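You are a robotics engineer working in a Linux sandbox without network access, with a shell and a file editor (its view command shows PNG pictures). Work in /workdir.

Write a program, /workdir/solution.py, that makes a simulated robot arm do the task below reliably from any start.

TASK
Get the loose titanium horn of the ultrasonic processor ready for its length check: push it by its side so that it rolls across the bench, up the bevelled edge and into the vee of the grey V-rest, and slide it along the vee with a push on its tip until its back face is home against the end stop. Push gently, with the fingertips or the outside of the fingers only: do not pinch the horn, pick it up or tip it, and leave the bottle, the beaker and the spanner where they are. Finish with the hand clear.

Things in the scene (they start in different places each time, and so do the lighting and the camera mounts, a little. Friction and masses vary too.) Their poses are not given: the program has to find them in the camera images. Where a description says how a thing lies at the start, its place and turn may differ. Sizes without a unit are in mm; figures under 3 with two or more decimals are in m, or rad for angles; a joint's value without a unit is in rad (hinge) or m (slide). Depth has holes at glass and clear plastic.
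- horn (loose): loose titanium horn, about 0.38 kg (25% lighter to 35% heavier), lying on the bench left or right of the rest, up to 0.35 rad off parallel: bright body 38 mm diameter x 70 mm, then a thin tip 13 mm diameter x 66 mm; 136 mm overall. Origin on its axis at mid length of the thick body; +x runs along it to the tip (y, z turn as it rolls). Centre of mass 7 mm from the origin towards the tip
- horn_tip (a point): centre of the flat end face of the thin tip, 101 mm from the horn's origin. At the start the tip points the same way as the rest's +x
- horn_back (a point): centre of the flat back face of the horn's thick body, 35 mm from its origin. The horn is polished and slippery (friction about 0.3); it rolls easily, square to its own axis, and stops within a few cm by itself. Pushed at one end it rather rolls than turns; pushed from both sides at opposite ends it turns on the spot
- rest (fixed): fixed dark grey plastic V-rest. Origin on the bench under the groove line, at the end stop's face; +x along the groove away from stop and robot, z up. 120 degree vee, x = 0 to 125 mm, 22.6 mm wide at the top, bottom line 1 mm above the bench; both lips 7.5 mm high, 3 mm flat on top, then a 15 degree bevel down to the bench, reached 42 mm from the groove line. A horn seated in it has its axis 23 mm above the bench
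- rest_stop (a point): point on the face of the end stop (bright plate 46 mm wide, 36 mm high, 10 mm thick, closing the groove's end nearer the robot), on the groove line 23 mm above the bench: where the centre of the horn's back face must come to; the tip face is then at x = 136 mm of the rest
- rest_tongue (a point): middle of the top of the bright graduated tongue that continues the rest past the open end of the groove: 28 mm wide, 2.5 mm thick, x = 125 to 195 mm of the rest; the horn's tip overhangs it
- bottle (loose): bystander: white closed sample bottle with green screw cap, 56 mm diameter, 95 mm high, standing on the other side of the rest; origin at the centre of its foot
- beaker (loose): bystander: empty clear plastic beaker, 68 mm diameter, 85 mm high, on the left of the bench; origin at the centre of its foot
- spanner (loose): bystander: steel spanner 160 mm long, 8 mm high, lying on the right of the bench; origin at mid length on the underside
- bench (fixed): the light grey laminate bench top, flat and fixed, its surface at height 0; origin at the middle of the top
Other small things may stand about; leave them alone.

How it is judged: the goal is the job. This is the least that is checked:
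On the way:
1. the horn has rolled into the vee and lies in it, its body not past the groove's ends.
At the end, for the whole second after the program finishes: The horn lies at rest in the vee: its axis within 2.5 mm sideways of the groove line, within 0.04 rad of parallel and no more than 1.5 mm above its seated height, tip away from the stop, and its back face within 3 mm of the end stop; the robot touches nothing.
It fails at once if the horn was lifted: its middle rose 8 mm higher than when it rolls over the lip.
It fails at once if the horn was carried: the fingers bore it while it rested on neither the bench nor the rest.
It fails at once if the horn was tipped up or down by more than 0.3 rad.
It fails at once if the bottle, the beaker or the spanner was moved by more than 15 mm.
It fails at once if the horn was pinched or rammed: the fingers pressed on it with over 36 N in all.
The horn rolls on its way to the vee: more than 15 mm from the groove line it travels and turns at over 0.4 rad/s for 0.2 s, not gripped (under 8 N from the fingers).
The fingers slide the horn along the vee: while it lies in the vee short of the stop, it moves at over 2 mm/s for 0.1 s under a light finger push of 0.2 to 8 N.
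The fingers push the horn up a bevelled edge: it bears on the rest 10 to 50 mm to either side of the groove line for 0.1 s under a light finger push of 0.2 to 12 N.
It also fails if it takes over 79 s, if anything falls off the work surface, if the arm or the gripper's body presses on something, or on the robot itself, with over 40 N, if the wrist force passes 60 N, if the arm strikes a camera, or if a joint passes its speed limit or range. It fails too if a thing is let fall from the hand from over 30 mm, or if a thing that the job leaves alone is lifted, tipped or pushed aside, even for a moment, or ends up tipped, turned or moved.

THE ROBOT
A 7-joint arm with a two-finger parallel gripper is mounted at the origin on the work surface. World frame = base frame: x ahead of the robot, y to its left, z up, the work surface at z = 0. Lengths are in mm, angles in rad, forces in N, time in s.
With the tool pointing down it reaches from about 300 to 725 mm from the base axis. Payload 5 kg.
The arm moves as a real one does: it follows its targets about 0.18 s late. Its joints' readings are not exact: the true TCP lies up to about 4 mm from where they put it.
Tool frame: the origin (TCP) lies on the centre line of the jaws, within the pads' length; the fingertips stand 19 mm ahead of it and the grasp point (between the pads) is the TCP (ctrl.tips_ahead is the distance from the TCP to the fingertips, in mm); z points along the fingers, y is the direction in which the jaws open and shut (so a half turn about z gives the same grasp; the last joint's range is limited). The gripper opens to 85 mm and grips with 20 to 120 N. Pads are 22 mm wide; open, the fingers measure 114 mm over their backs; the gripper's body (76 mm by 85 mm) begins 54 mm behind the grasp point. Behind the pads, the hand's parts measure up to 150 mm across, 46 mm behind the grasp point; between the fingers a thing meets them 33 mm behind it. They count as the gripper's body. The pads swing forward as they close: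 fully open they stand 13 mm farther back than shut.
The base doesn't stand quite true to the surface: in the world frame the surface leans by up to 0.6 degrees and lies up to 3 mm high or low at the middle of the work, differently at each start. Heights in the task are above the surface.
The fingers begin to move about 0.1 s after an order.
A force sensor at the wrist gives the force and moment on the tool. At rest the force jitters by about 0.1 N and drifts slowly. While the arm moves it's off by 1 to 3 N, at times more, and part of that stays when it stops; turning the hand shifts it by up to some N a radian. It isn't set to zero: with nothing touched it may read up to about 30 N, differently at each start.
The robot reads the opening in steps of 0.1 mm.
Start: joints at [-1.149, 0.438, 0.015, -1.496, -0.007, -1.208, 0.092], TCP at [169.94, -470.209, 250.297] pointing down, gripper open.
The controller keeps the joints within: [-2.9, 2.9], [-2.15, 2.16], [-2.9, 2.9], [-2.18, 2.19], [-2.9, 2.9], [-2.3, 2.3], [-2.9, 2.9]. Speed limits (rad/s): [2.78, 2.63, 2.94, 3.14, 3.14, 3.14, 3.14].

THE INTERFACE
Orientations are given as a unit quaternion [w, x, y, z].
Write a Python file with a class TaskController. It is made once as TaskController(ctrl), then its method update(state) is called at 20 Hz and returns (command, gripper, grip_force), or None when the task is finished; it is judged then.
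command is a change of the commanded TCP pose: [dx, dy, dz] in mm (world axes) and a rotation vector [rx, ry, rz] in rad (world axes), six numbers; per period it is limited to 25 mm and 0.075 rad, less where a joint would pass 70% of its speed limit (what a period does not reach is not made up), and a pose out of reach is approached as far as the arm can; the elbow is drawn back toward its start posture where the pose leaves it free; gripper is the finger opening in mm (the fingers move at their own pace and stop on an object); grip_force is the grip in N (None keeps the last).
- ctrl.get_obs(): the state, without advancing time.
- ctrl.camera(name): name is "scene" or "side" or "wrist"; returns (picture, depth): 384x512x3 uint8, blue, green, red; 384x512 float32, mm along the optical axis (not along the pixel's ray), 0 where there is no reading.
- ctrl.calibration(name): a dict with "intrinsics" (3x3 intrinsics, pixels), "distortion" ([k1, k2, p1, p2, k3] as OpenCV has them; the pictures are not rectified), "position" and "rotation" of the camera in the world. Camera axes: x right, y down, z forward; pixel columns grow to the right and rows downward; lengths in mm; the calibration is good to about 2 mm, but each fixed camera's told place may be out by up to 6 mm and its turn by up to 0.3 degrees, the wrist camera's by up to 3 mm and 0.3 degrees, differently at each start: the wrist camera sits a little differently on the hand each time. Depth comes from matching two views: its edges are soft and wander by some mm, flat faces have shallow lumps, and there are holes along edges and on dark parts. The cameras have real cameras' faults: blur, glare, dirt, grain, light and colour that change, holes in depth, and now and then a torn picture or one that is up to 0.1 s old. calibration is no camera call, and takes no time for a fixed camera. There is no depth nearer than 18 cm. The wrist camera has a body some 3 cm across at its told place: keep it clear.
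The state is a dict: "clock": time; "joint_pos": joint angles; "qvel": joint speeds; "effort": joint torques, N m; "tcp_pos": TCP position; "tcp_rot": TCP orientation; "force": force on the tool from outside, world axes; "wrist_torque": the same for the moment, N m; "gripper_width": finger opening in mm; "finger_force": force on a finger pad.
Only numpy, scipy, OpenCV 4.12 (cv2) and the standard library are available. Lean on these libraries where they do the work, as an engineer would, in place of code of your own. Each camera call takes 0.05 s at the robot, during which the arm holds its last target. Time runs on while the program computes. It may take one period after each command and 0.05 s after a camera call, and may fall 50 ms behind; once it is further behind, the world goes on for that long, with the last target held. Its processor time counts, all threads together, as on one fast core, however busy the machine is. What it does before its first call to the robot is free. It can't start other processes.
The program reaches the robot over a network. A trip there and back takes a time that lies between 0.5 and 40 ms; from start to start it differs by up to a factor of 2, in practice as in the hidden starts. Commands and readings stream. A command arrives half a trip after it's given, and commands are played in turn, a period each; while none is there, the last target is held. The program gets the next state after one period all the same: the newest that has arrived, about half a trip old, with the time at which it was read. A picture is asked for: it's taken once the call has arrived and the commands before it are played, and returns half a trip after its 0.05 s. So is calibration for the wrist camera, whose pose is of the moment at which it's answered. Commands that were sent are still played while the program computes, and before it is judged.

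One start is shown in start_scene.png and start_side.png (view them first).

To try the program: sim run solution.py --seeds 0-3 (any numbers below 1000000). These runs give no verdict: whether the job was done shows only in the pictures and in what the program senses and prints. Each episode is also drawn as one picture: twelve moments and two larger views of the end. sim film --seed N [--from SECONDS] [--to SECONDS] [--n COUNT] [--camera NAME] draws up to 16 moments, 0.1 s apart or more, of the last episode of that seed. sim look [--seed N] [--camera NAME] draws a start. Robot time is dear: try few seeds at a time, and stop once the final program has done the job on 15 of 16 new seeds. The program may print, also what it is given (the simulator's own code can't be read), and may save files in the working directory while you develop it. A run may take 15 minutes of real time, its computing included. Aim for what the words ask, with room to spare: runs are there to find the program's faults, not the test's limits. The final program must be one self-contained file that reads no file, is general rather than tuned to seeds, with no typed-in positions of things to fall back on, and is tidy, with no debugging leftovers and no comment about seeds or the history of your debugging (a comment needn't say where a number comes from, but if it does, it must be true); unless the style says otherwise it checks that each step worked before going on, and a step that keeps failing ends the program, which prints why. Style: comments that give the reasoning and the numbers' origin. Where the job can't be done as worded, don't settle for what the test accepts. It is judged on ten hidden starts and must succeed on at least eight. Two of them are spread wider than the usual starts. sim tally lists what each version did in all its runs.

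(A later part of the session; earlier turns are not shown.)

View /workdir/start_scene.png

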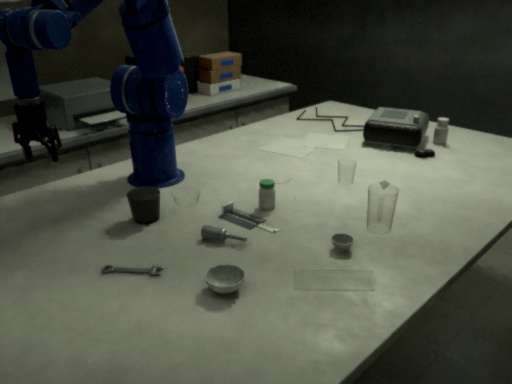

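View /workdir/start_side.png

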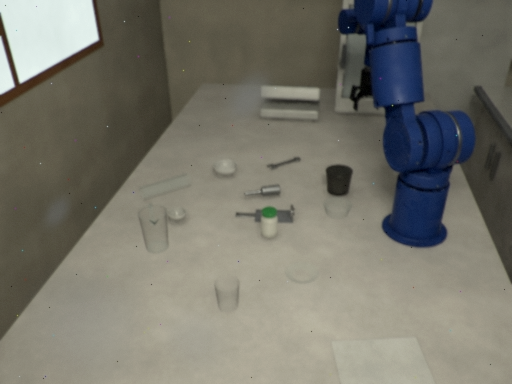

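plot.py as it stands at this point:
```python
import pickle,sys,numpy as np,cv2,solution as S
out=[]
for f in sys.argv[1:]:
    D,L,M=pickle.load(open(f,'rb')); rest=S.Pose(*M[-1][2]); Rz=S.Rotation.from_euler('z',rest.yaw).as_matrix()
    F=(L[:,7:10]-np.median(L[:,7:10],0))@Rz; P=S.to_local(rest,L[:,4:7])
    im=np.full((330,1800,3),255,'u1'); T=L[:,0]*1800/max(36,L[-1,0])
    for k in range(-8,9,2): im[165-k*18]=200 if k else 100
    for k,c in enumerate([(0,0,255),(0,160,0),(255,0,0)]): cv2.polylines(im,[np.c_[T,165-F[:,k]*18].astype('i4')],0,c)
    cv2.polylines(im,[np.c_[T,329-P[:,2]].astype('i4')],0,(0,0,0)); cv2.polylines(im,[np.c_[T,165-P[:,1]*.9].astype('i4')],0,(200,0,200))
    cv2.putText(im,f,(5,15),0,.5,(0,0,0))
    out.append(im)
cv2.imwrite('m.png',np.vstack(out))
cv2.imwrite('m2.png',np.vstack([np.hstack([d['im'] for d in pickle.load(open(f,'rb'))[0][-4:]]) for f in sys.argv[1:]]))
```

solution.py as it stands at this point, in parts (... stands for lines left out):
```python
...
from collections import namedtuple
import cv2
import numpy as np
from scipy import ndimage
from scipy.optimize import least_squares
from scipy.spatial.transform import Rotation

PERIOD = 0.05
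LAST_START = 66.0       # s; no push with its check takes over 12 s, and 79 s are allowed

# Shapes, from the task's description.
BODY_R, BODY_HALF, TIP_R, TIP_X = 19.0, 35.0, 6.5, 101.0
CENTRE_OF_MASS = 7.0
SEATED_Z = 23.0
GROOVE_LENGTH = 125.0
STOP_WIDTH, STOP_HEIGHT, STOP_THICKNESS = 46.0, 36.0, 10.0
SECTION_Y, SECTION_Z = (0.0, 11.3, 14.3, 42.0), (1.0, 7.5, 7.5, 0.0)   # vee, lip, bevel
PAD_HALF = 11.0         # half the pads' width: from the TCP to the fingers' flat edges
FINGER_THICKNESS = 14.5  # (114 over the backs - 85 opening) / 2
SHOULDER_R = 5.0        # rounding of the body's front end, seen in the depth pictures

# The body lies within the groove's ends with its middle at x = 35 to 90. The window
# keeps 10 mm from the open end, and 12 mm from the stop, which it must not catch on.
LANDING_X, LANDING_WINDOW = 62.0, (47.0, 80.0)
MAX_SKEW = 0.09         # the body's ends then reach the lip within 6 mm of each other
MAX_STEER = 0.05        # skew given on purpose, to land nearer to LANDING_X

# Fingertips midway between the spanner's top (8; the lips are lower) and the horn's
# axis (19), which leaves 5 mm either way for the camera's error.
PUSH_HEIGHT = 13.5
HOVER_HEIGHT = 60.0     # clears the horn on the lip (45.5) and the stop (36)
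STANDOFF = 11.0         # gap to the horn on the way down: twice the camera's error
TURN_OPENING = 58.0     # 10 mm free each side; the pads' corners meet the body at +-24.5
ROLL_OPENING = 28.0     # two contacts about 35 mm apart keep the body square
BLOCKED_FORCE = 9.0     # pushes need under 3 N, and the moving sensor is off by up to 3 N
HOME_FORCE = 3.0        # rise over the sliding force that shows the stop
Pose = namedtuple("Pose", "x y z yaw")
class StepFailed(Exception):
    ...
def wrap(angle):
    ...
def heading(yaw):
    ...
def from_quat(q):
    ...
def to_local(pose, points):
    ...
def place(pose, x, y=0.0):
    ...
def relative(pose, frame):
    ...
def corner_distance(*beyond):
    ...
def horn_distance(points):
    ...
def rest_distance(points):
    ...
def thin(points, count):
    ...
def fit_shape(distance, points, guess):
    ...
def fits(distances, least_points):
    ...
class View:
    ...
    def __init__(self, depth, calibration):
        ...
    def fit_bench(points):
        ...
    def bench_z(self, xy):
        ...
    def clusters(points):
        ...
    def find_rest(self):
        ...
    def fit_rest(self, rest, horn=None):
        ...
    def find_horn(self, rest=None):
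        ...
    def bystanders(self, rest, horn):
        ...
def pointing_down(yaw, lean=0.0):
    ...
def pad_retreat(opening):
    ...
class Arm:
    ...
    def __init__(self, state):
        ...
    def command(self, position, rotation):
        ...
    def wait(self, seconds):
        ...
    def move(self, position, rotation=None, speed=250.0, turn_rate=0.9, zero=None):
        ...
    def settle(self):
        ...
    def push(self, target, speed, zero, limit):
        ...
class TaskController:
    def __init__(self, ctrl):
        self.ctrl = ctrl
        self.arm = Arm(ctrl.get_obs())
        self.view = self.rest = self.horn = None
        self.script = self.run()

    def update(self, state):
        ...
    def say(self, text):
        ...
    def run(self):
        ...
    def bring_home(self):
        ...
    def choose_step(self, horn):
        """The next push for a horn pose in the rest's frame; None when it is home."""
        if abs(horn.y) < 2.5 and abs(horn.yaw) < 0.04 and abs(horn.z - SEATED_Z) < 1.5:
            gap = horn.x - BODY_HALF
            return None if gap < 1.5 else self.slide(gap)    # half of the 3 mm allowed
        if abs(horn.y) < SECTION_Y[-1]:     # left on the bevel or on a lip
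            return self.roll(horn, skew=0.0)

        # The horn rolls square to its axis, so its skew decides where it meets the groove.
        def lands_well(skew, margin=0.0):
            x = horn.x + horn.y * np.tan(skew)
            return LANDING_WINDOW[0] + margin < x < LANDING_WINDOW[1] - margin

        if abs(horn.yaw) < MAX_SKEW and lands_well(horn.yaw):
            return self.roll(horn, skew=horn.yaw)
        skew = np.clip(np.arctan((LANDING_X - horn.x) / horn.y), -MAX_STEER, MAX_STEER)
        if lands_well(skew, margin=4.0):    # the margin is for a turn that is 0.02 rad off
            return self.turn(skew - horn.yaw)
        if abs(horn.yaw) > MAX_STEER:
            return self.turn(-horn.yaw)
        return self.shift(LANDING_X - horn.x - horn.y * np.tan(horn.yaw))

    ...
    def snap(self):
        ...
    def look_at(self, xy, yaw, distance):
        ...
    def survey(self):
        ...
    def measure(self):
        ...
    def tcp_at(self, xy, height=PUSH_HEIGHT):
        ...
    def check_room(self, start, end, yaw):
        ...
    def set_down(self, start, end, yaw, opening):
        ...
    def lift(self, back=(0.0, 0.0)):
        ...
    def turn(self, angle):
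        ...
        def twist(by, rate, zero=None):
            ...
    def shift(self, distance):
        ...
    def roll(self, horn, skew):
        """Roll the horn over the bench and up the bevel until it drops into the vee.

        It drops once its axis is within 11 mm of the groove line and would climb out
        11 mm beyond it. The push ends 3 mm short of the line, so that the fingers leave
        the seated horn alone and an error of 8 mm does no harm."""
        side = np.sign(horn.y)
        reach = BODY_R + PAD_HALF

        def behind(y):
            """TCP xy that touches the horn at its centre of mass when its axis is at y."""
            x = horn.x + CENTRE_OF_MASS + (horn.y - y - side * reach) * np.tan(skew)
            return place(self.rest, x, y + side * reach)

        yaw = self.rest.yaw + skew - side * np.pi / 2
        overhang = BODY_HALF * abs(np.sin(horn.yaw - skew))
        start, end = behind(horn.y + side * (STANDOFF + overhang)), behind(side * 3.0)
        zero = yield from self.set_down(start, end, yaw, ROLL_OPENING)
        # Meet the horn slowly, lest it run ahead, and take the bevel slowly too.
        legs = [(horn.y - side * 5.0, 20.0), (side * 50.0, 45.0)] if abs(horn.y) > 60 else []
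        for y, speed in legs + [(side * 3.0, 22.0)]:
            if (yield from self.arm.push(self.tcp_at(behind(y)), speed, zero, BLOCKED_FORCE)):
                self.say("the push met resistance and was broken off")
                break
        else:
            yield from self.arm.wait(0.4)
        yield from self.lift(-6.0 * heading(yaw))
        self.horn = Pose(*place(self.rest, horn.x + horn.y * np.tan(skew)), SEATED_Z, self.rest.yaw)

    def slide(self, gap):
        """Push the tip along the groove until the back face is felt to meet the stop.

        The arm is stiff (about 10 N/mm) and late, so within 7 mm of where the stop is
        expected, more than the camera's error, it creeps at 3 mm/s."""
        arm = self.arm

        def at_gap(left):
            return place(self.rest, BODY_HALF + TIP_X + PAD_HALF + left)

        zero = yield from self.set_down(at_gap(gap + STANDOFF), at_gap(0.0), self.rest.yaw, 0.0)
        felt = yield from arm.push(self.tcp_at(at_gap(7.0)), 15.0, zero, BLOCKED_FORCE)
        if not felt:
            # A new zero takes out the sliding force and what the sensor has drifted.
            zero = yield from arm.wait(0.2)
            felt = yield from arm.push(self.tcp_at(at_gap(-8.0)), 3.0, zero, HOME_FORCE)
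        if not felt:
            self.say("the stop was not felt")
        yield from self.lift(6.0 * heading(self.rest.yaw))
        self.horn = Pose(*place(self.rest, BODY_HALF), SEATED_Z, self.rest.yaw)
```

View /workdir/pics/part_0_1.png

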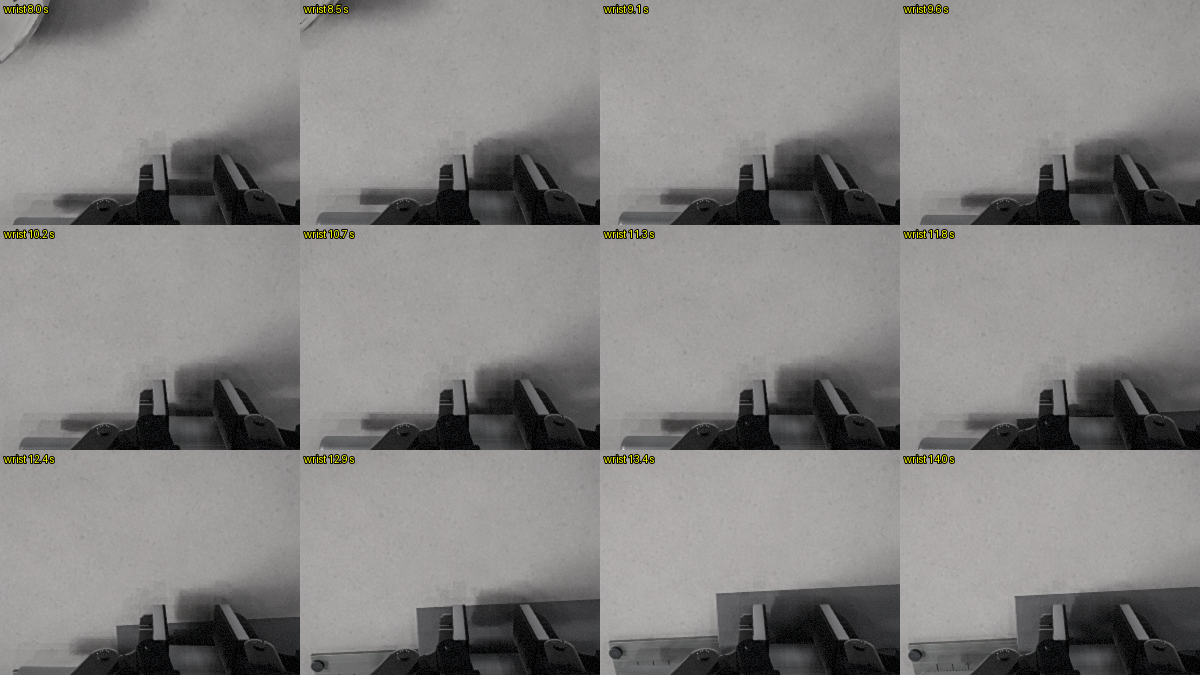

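```bash
cd /workdir; python3 - <<'E'
s=open('solution.py').read()
def rep(a,b):
    global s
    assert s.count(a)==1,a
    s=s.replace(a,b)
rep("LAST_START = 66.0       # s; no push with its check takes over 12 s, and 79 s are allowed",
    "LAST_START = 65.0       # s; a push with its check takes up to about 14 s, and 79 s are allowed")
rep("""# Fingertips midway between the spanner's top (8; the lips are lower) and the horn's
# axis (19), which leaves 5 mm either way for the camera's error.
PUSH_HEIGHT = 13.5""","""# The fingertips belong between the spanner's top (8; the lips are lower) and the horn's
# axis (19). They are set above the middle, as the arm dips 4 mm when a push begins.
PUSH_HEIGHT = 15.5""")
rep("""            return None if gap < 1.5 else self.slide(gap)    # half of the 3 mm allowed
""","""            # Home means both felt and seen; 3 mm are allowed and the fit is good to 1 mm.
            return None if self.stop_felt and gap < 2.0 else self.slide(gap)
""")
rep("""        self.script = self.run()""","""        self.stop_felt = False
        self.script = self.run()""")
rep("""        if not felt:
            self.say("the stop was not felt")""","""        self.stop_felt = felt
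        if not felt:
            self.say("the stop was not felt")""")
rep("""        11 mm beyond it. The push ends 3 mm short of the line, so that the fingers leave
        the seated horn alone and an error of 8 mm does no harm.\"\"\"
        side = np.sign(horn.y)
        reach = BODY_R + PAD_HALF
""","""        11 mm beyond it. The push ends 4 mm short of the line, so that the fingers mostly
        leave the seated horn alone and an error of 7 mm does no harm.\"\"\"
        side = np.sign(horn.y)
        reach = BODY_R + PAD_HALF
        last_y = side * 4.0
""")
rep("behind(side * 3.0)","behind(last_y)")
rep("(side * 3.0, 22.0)","(last_y, 22.0)")
open('solution.py','w').write(s)
E
rm data/r_*; cat solution.py tail.py > dev.py; sim run dev.py --seeds 2-9 | grep -v drawn; python3 plot.py data/r_*
```

View /workdir/m.png

View /workdir/m2.png

```text
seed 2: ran (34.38 s, 0.17 s of it while the program computed)
  peaks (forces smoothed over 0.04 s; joint_speed as a share of its limit): {'wrist_N': 7.53, 'joint_speed': 0.4}
  printed:
      3.8 s  horn in the rest's frame: x 59.1, y -128.0, z 18.6, yaw -0.306
      3.8 s  turn
     11.3 s  horn in the rest's frame: x 58.2, y -134.5, z 18.7, yaw -0.024
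     11.3 s  roll
     23.2 s  horn in the rest's frame: x 61.1, y -0.2, z 22.7, yaw 0.002
     23.2 s  slide
     32.9 s  horn in the rest's frame: x 33.2, y 0.4, z 22.6, yaw -0.007
     32.9 s  done: the horn lies in the vee against the stop, the hand is clear
    data/r_499_-115.pkl rest yaw -0.25 snaps 5 max|q| [1.1 1.1 0.4 1.6 0.3 1.5 1.7]
seed 3: ran (38.65 s, 0.2 s of it while the program computed)
  peaks (forces smoothed over 0.04 s; joint_speed as a share of its limit): {'wrist_N': 6.22, 'joint_speed': 0.43}
  printed:
      6.3 s  horn in the rest's frame: x 72.5, y -171.4, z 18.8, yaw -0.238
      6.3 s  turn
     13.9 s  horn in the rest's frame: x 73.0, y -170.4, z 18.8, yaw 0.041
     13.9 s  roll
     26.5 s  horn in the rest's frame: x 65.5, y -0.4, z 22.8, yaw -0.003
     26.5 s  slide
     37.2 s  horn in the rest's frame: x 34.5, y 0.1, z 22.8, yaw -0.005
     37.2 s  done: the horn lies in the vee against the stop, the hand is clear
    data/r_413_-125.pkl rest yaw 0.05 snaps 6 max|q| [1.1 0.9 0.4 1.8 0.2 1.5 1.2]
seed 4: ran (35.68 s, 0.18 s of it while the program computed)
  peaks (forces smoothed over 0.04 s; joint_speed as a share of its limit): {'wrist_N': 6.97, 'joint_speed': 0.37}
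  printed:
      3.8 s  horn in the rest's frame: x 75.7, y -136.1, z 18.9, yaw -0.230
      3.8 s  turn
     11.3 s  horn in the rest's frame: x 77.3, y -137.0, z 18.9, yaw 0.044
     11.3 s  roll
     23.2 s  horn in the rest's frame: x 69.5, y -0.0, z 22.8, yaw 0.002
     23.2 s  slide
     34.2 s  horn in the rest's frame: x 34.7, y -0.2, z 22.8, yaw 0.004
     34.2 s  done: the horn lies in the vee against the stop, the hand is clear
    data/r_495_3.pkl rest yaw -0.26 snaps 5 max|q| [1.1 1.  0.4 1.7 0.2 1.5 1.8]
seed 5: ran (35.3 s, 0.23 s of it while the program computed)
  peaks (forces smoothed over 0.04 s; joint_speed as a share of its limit): {'wrist_N': 6.45, 'joint_speed': 0.35}
  printed:
      4.0 s  horn in the rest's frame: x 52.0, y 131.0, z 18.9, yaw -0.326
      4.0 s  turn
     11.9 s  horn in the rest's frame: x 53.1, y 130.1, z 18.9, yaw 0.034
     11.9 s  roll
     23.7 s  horn in the rest's frame: x 58.0, y -0.6, z 22.8, yaw 0.008
     23.7 s  slide
     33.8 s  horn in the rest's frame: x 36.1, y -0.9, z 22.8, yaw 0.009
     33.8 s  done: the horn lies in the vee against the stop, the hand is clear
    data/r_539_-78.pkl rest yaw -0.14 snaps 5 max|q| [1.1 1.2 0.4 1.6 0.3 1.5 1.4]
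seed 6: ran (35.09 s, 0.16 s of it while the program computed)
  peaks (forces smoothed over 0.04 s; joint_speed as a share of its limit): {'wrist_N': 6.34, 'joint_speed': 0.35}
  printed:
      4.0 s  horn in the rest's frame: x 80.1, y 151.1, z 18.8, yaw -0.114
      4.0 s  turn
     11.2 s  horn in the rest's frame: x 80.5, y 149.7, z 18.7, yaw -0.053
     11.2 s  roll
     23.2 s  horn in the rest's frame: x 71.1, y -0.0, z 22.7, yaw 0.001
     23.2 s  slide
     33.6 s  horn in the rest's frame: x 34.5, y 0.0, z 22.7, yaw -0.000
     33.6 s  done: the horn lies in the vee against the stop, the hand is clear
    data/r_491_-58.pkl rest yaw -0.08 snaps 5 max|q| [1.1 1.1 0.4 1.6 0.3 1.5 1.4]
seed 7: ran (36.08 s, 0.17 s of it while the program computed)
  peaks (forces smoothed over 0.04 s; joint_speed as a share of its limit): {'wrist_N': 6.15, 'joint_speed': 0.45}
  printed:
      5.5 s  horn in the rest's frame: x 73.3, y -142.7, z 18.9, yaw 0.220
      5.5 s  turn
     12.7 s  horn in the rest's frame: x 73.6, y -143.6, z 18.9, yaw 0.063
     12.7 s  roll
     24.9 s  horn in the rest's frame: x 64.1, y -0.5, z 22.7, yaw 0.009
     24.9 s  slide
     34.6 s  horn in the rest's frame: x 34.8, y -0.1, z 22.8, yaw 0.005
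     34.6 s  done: the horn lies in the vee against the stop, the hand is clear
    data/r_465_150.pkl rest yaw -0.17 snaps 6 max|q| [1.1 1.  0.4 1.8 0.2 1.5 1.4]
seed 8: ran (28.38 s, 0.18 s of it while the program computed)
  peaks (forces smoothed over 0.04 s; joint_speed as a share of its limit): {'wrist_N': 6.24, 'joint_speed': 0.36}
  printed:
      5.5 s  horn in the rest's frame: x 75.8, y 131.1, z 18.7, yaw -0.085
      5.5 s  roll
     17.1 s  horn in the rest's frame: x 63.4, y 0.0, z 22.6, yaw 0.002
     17.1 s  slide
     26.9 s  horn in the rest's frame: x 35.5, y 0.1, z 22.6, yaw 0.002
     26.9 s  done: the horn lies in the vee against the stop, the hand is clear
    data/r_430_89.pkl rest yaw 0.17 snaps 5 max|q| [1.1 1.  0.4 1.8 0.3 1.5 1.3]
seed 9: ran (37.71 s, 0.23 s of it while the program computed)
  peaks (forces smoothed over 0.04 s; joint_speed as a share of its limit): {'wrist_N': 6.47, 'joint_speed': 0.34}
  printed:
      5.5 s  horn in the rest's frame: x 71.7, y 173.0, z 18.6, yaw 0.295
      5.5 s  turn
     13.3 s  horn in the rest's frame: x 71.7, y 174.2, z 18.6, yaw -0.046
     13.3 s  roll
     26.1 s  horn in the rest's frame: x 63.5, y -0.0, z 22.5, yaw -0.001
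     26.1 s  slide
     36.2 s  horn in the rest's frame: x 35.8, y 0.4, z 22.5, yaw -0.005
     36.2 s  done: the horn lies in the vee against the stop, the hand is clear
    data/r_503_77.pkl rest yaw 0.17 snaps 6 max|q| [1.1 1.1 0.4 1.6 0.3 1.5 1.3]
8 run
```

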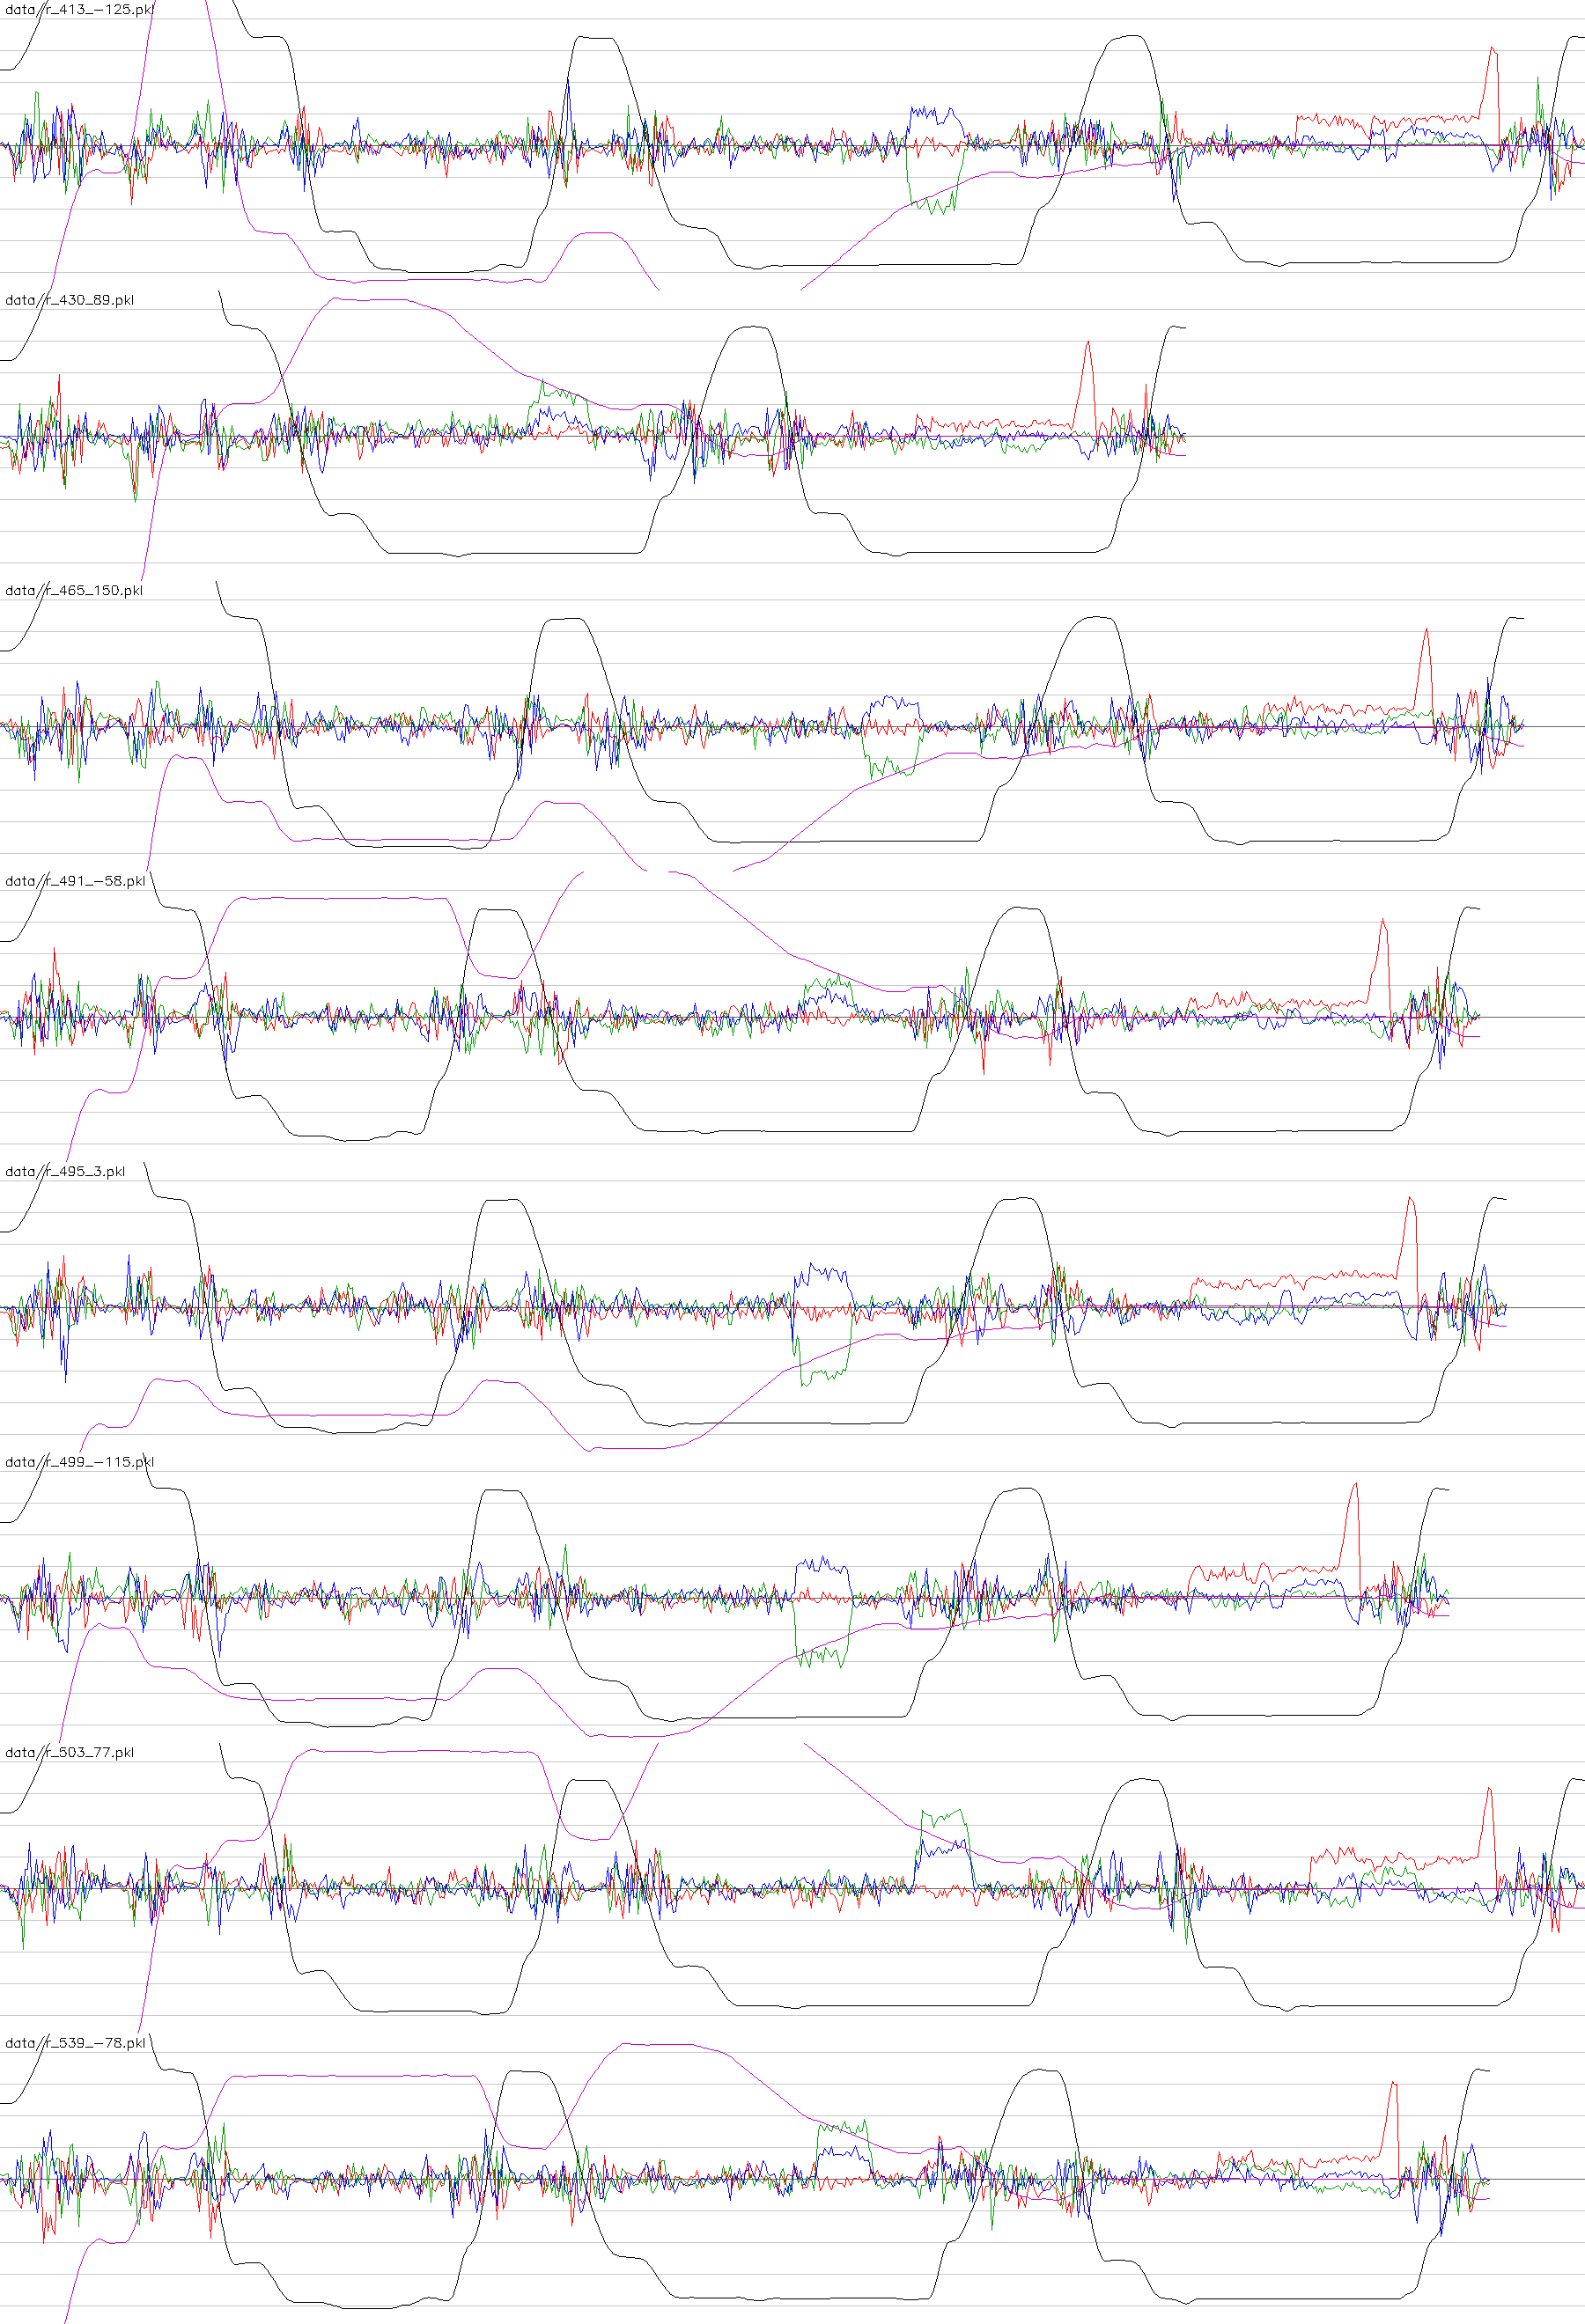

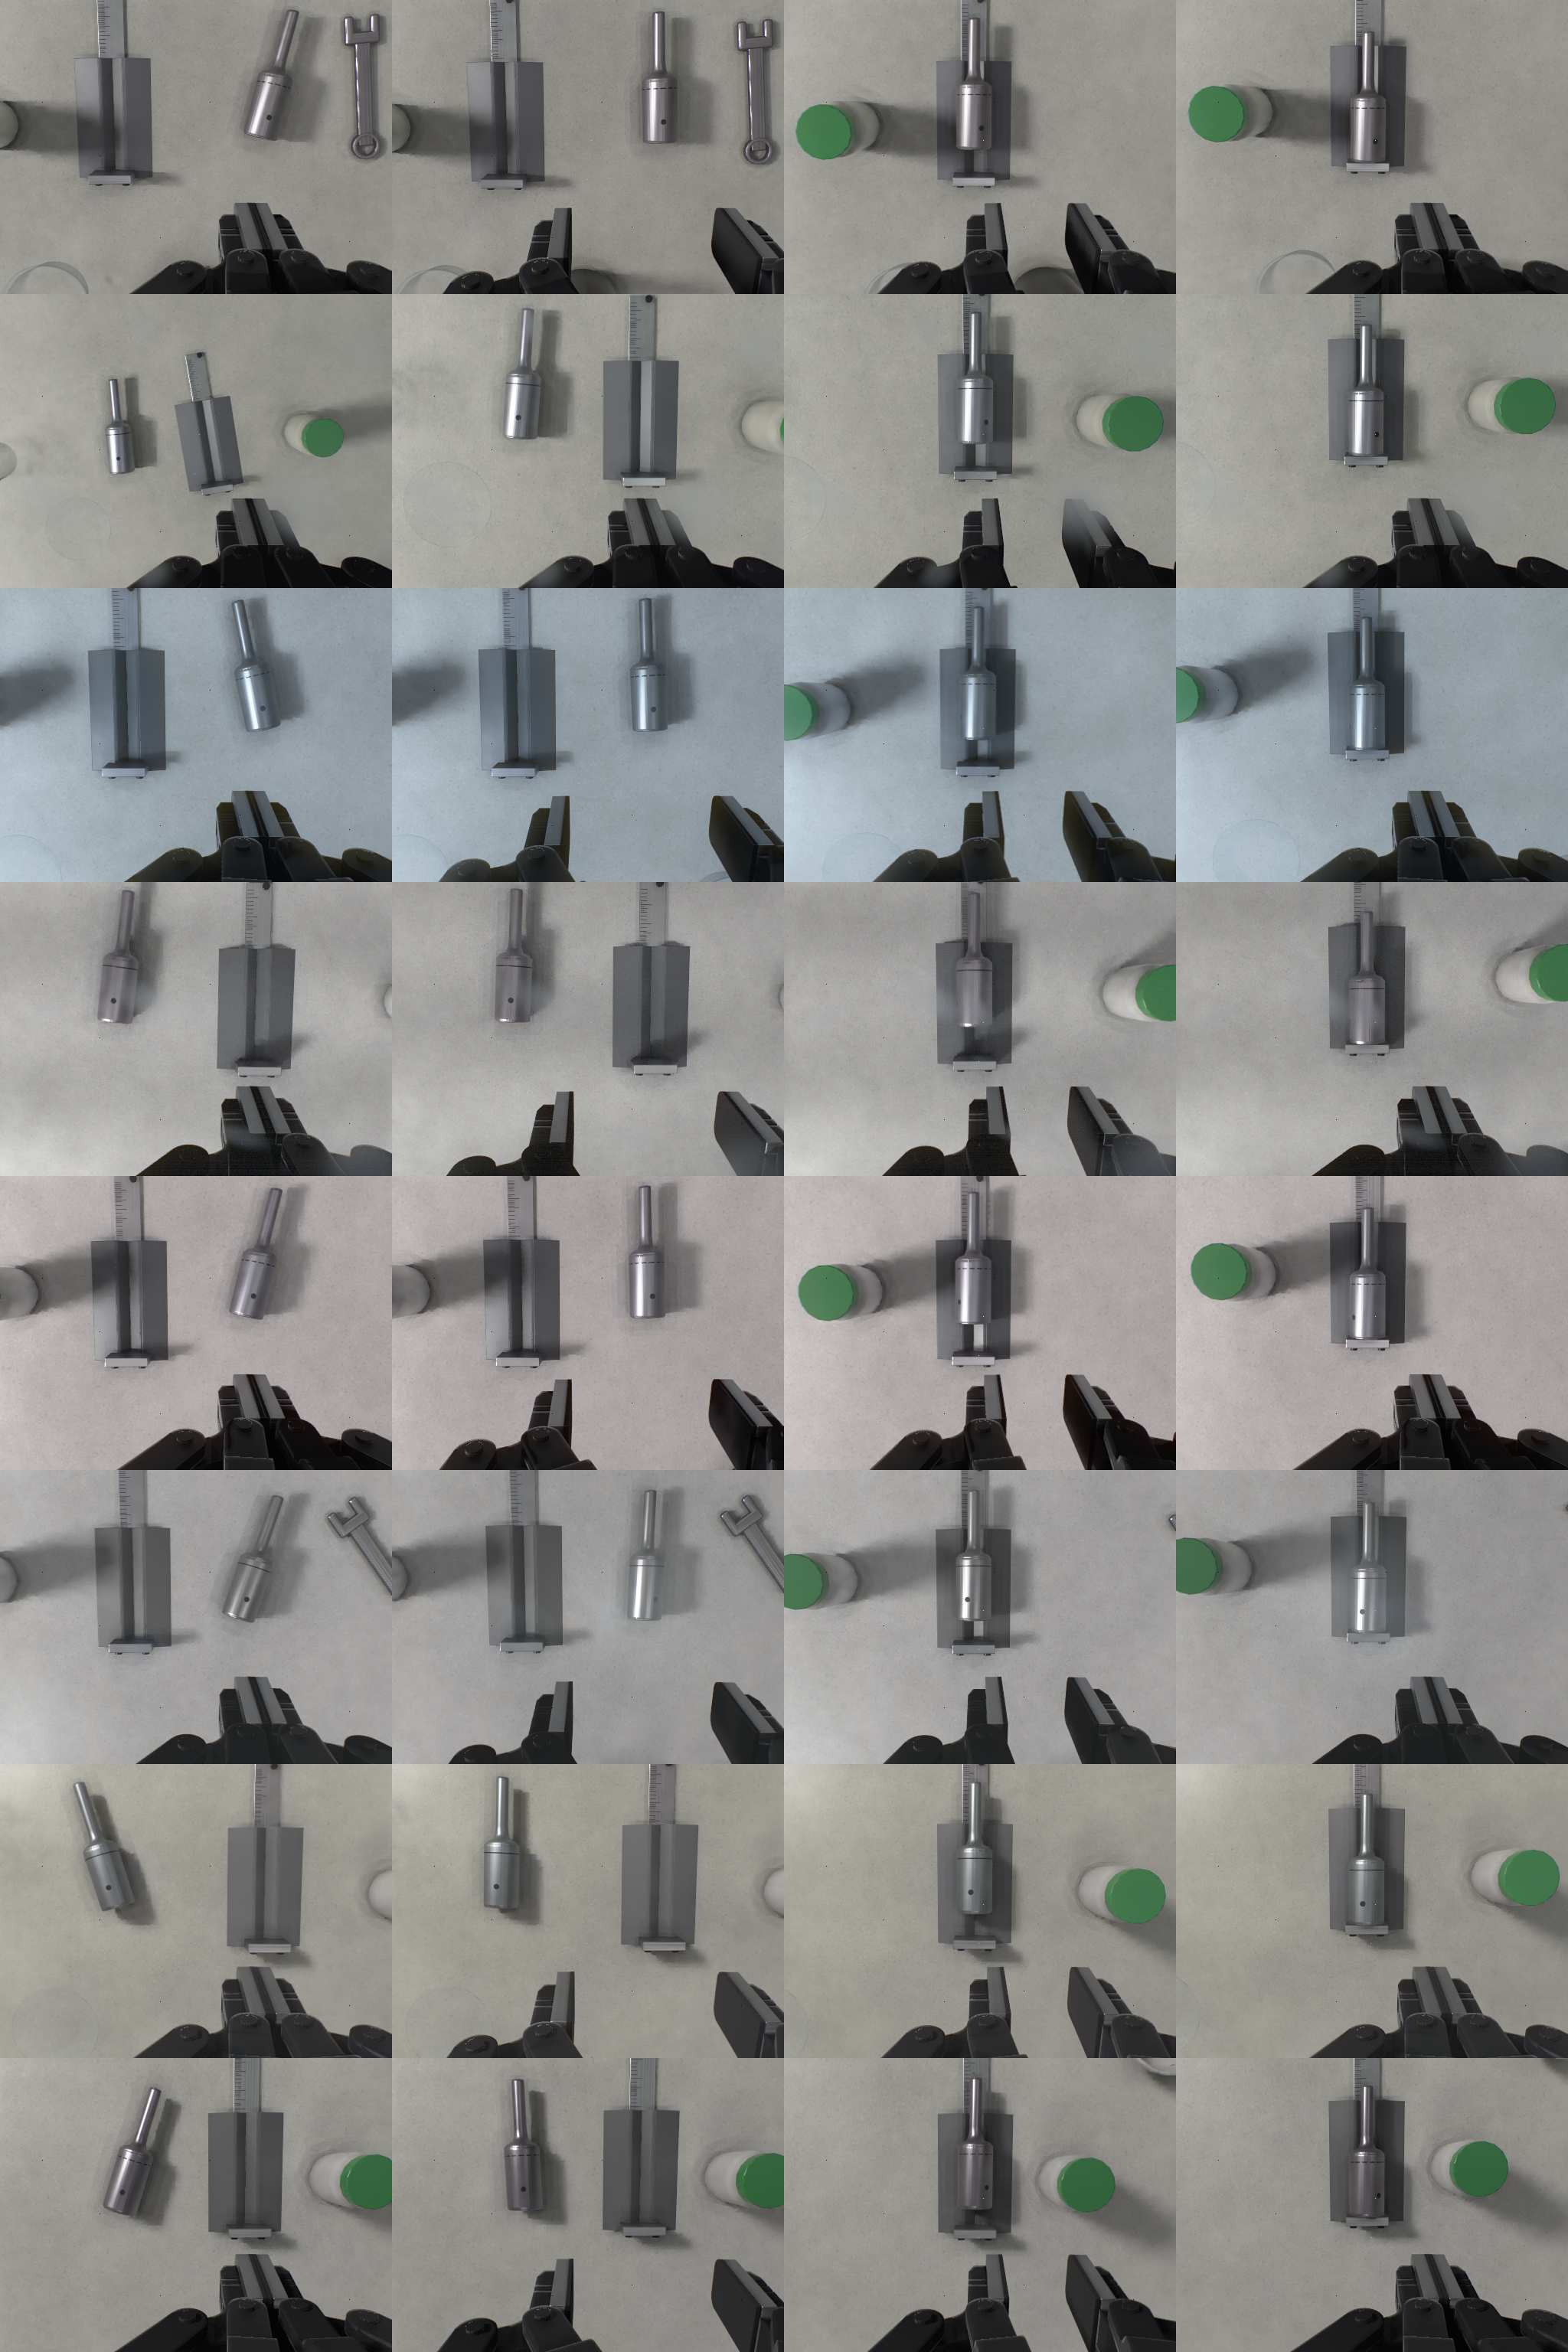

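```bash
cd /workdir; mkdir -p old; mv data/r_* old/; cat > stress.py <<'E'

class TaskController(TaskController):
    def bring_home(s):
        yield from s.measure()
        h=relative(s.horn,s.rest); k=round(s.rest.x)
        if abs(k-503)<3:      # far too far out
            yield from s.shift(32)
        elif abs(k-413)<3:    # behind the window, and much askew
            yield from s.shift(-40); yield from s.measure(); yield from s.turn(-0.28)
        elif abs(k-430)<3:    # roll broken off on the bevel, then large skew near the rest
            push=s.arm.push
            def short(t,v,z,l):
                if v==22.0: t=s.arm.position+(t-s.arm.position)*.6
                return push(t,v,z,l)
            s.arm.push=short
            yield from s.roll(h,h.yaw); s.arm.push=push
        else:
            for r in (720,740,755,770,785,800):
                yield from s.arm.move(np.array([r*.995,r*.1,95.]),pointing_down(0))
                try: yield from s.arm.settle()
                except StepFailed as e: print(e); break
                print(r,s.arm.state['tcp_pos'].round(),s.arm.state['joint_pos'].round(2))
            return
        yield from super().bring_home()
E
cat solution.py tail.py stress.py > dev.py; for k in 3 8-9 5; do sim run dev.py --seeds $k | grep -v drawn; done; python3 plot.py data/r_*
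```

```text
seed 3: ran (60.8 s, 0.05 s of it while the program computed)
  peaks (forces smoothed over 0.04 s; joint_speed as a share of its limit): {'wrist_N': 6.17, 'joint_speed': 0.44}
  printed:
     21.9 s  horn in the rest's frame: x 34.0, y -158.1, z 18.8, yaw -0.508
     21.9 s  turn
     29.9 s  horn in the rest's frame: x 36.6, y -156.3, z 18.8, yaw 0.001
     29.9 s  shift
     36.8 s  horn in the rest's frame: x 61.7, y -156.3, z 18.9, yaw 0.006
     36.8 s  roll
     49.1 s  horn in the rest's frame: x 61.4, y -0.3, z 22.8, yaw -0.003
     49.1 s  slide
     59.3 s  horn in the rest's frame: x 34.8, y -0.2, z 22.9, yaw -0.001
     59.3 s  done: the horn lies in the vee against the stop, the hand is clear
    data/r_412_-124.pkl rest yaw 0.04 snaps 9 max|q| [1.1 1.1 0.4 1.8 0.2 1.5 1.3]
1 run
seed 8: ran (19.96 s, 0.13 s of it while the program computed)
  peaks (forces smoothed over 0.04 s; joint_speed as a share of its limit): {'wrist_N': 2.84, 'joint_speed': 0.35}
  printed:
     18.5 s  stopped: the horn and the rest can no longer be made out
    data/r_428_89.pkl rest yaw 0.16 snaps 9 max|q| [1.1 0.8 0.4 1.8 0.3 1.5 1.2]
seed 9: ran (54.6 s, 0.05 s of it while the program computed)
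  peaks (forces smoothed over 0.04 s; joint_speed as a share of its limit): {'wrist_N': 6.98, 'joint_speed': 0.47}
  printed:
     12.8 s  horn in the rest's frame: x 101.6, y 183.4, z 18.7, yaw 0.291
     12.8 s  turn
     20.6 s  horn in the rest's frame: x 103.5, y 183.4, z 18.7, yaw 0.004
     20.6 s  shift
     30.5 s  horn in the rest's frame: x 61.6, y 184.3, z 18.8, yaw 0.003
     30.5 s  roll
     43.5 s  horn in the rest's frame: x 62.4, y 0.1, z 22.5, yaw -0.002
     43.5 s  slide
     53.1 s  horn in the rest's frame: x 35.3, y -0.0, z 22.4, yaw 0.003
     53.1 s  done: the horn lies in the vee against the stop, the hand is clear
    data/r_503_78.pkl rest yaw 0.16 snaps 8 max|q| [1.1 1.3 0.5 1.6 0.5 1.5 1.4]
2 run
seed 5: ran (11.05 s, 0.12 s of it while the program computed)
  peaks (forces smoothed over 0.04 s; joint_speed as a share of its limit): {'wrist_N': 2.08, 'joint_speed': 0.55}
  printed:
    720 [717.  71.  94.] [ 0.02  1.06  0.38 -0.78 -0.34 -1.35  0.3 ]
    740 [737.  73.  98.] [ 0.04  1.13  0.41 -0.6  -0.38 -1.45  0.27]
    755 [750.  75.  93.] [ 0.06  1.22  0.5  -0.41 -0.47 -1.56  0.25]
    the arm does not reach [766.  77.  95.]
      9.7 s  done: the horn lies in the vee against the stop, the hand is clear
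    data/r_536_-80.pkl rest yaw -0.14 snaps 2 max|q| [1.1 1.3 1.1 1.6 1.  1.7 0.3]
1 run
Traceback (most recent call last):
  File "/workdir/plot.py", line 13, in <module>
    cv2.imwrite('m2.png',np.vstack([np.hstack([d['im'] for d in pickle.load(open(f,'rb'))[0][-4:]]) for f in sys.argv[1:]]))
                         ~~~~~~~~~^^^^^^^^^^^^^^^^^^^^^^^^^^^^^^^^^^^^^^^^^^^^^^^^^^^^^^^^^^^^^^^^^^^^^^^^^^^^^^^^^^^^^^^^^
ValueError: all the input array dimensions except for the concatenation axis must match exactly, but along dimension 1, the array at index 0 has size 2048 and the array at index 3 has size 1024
```

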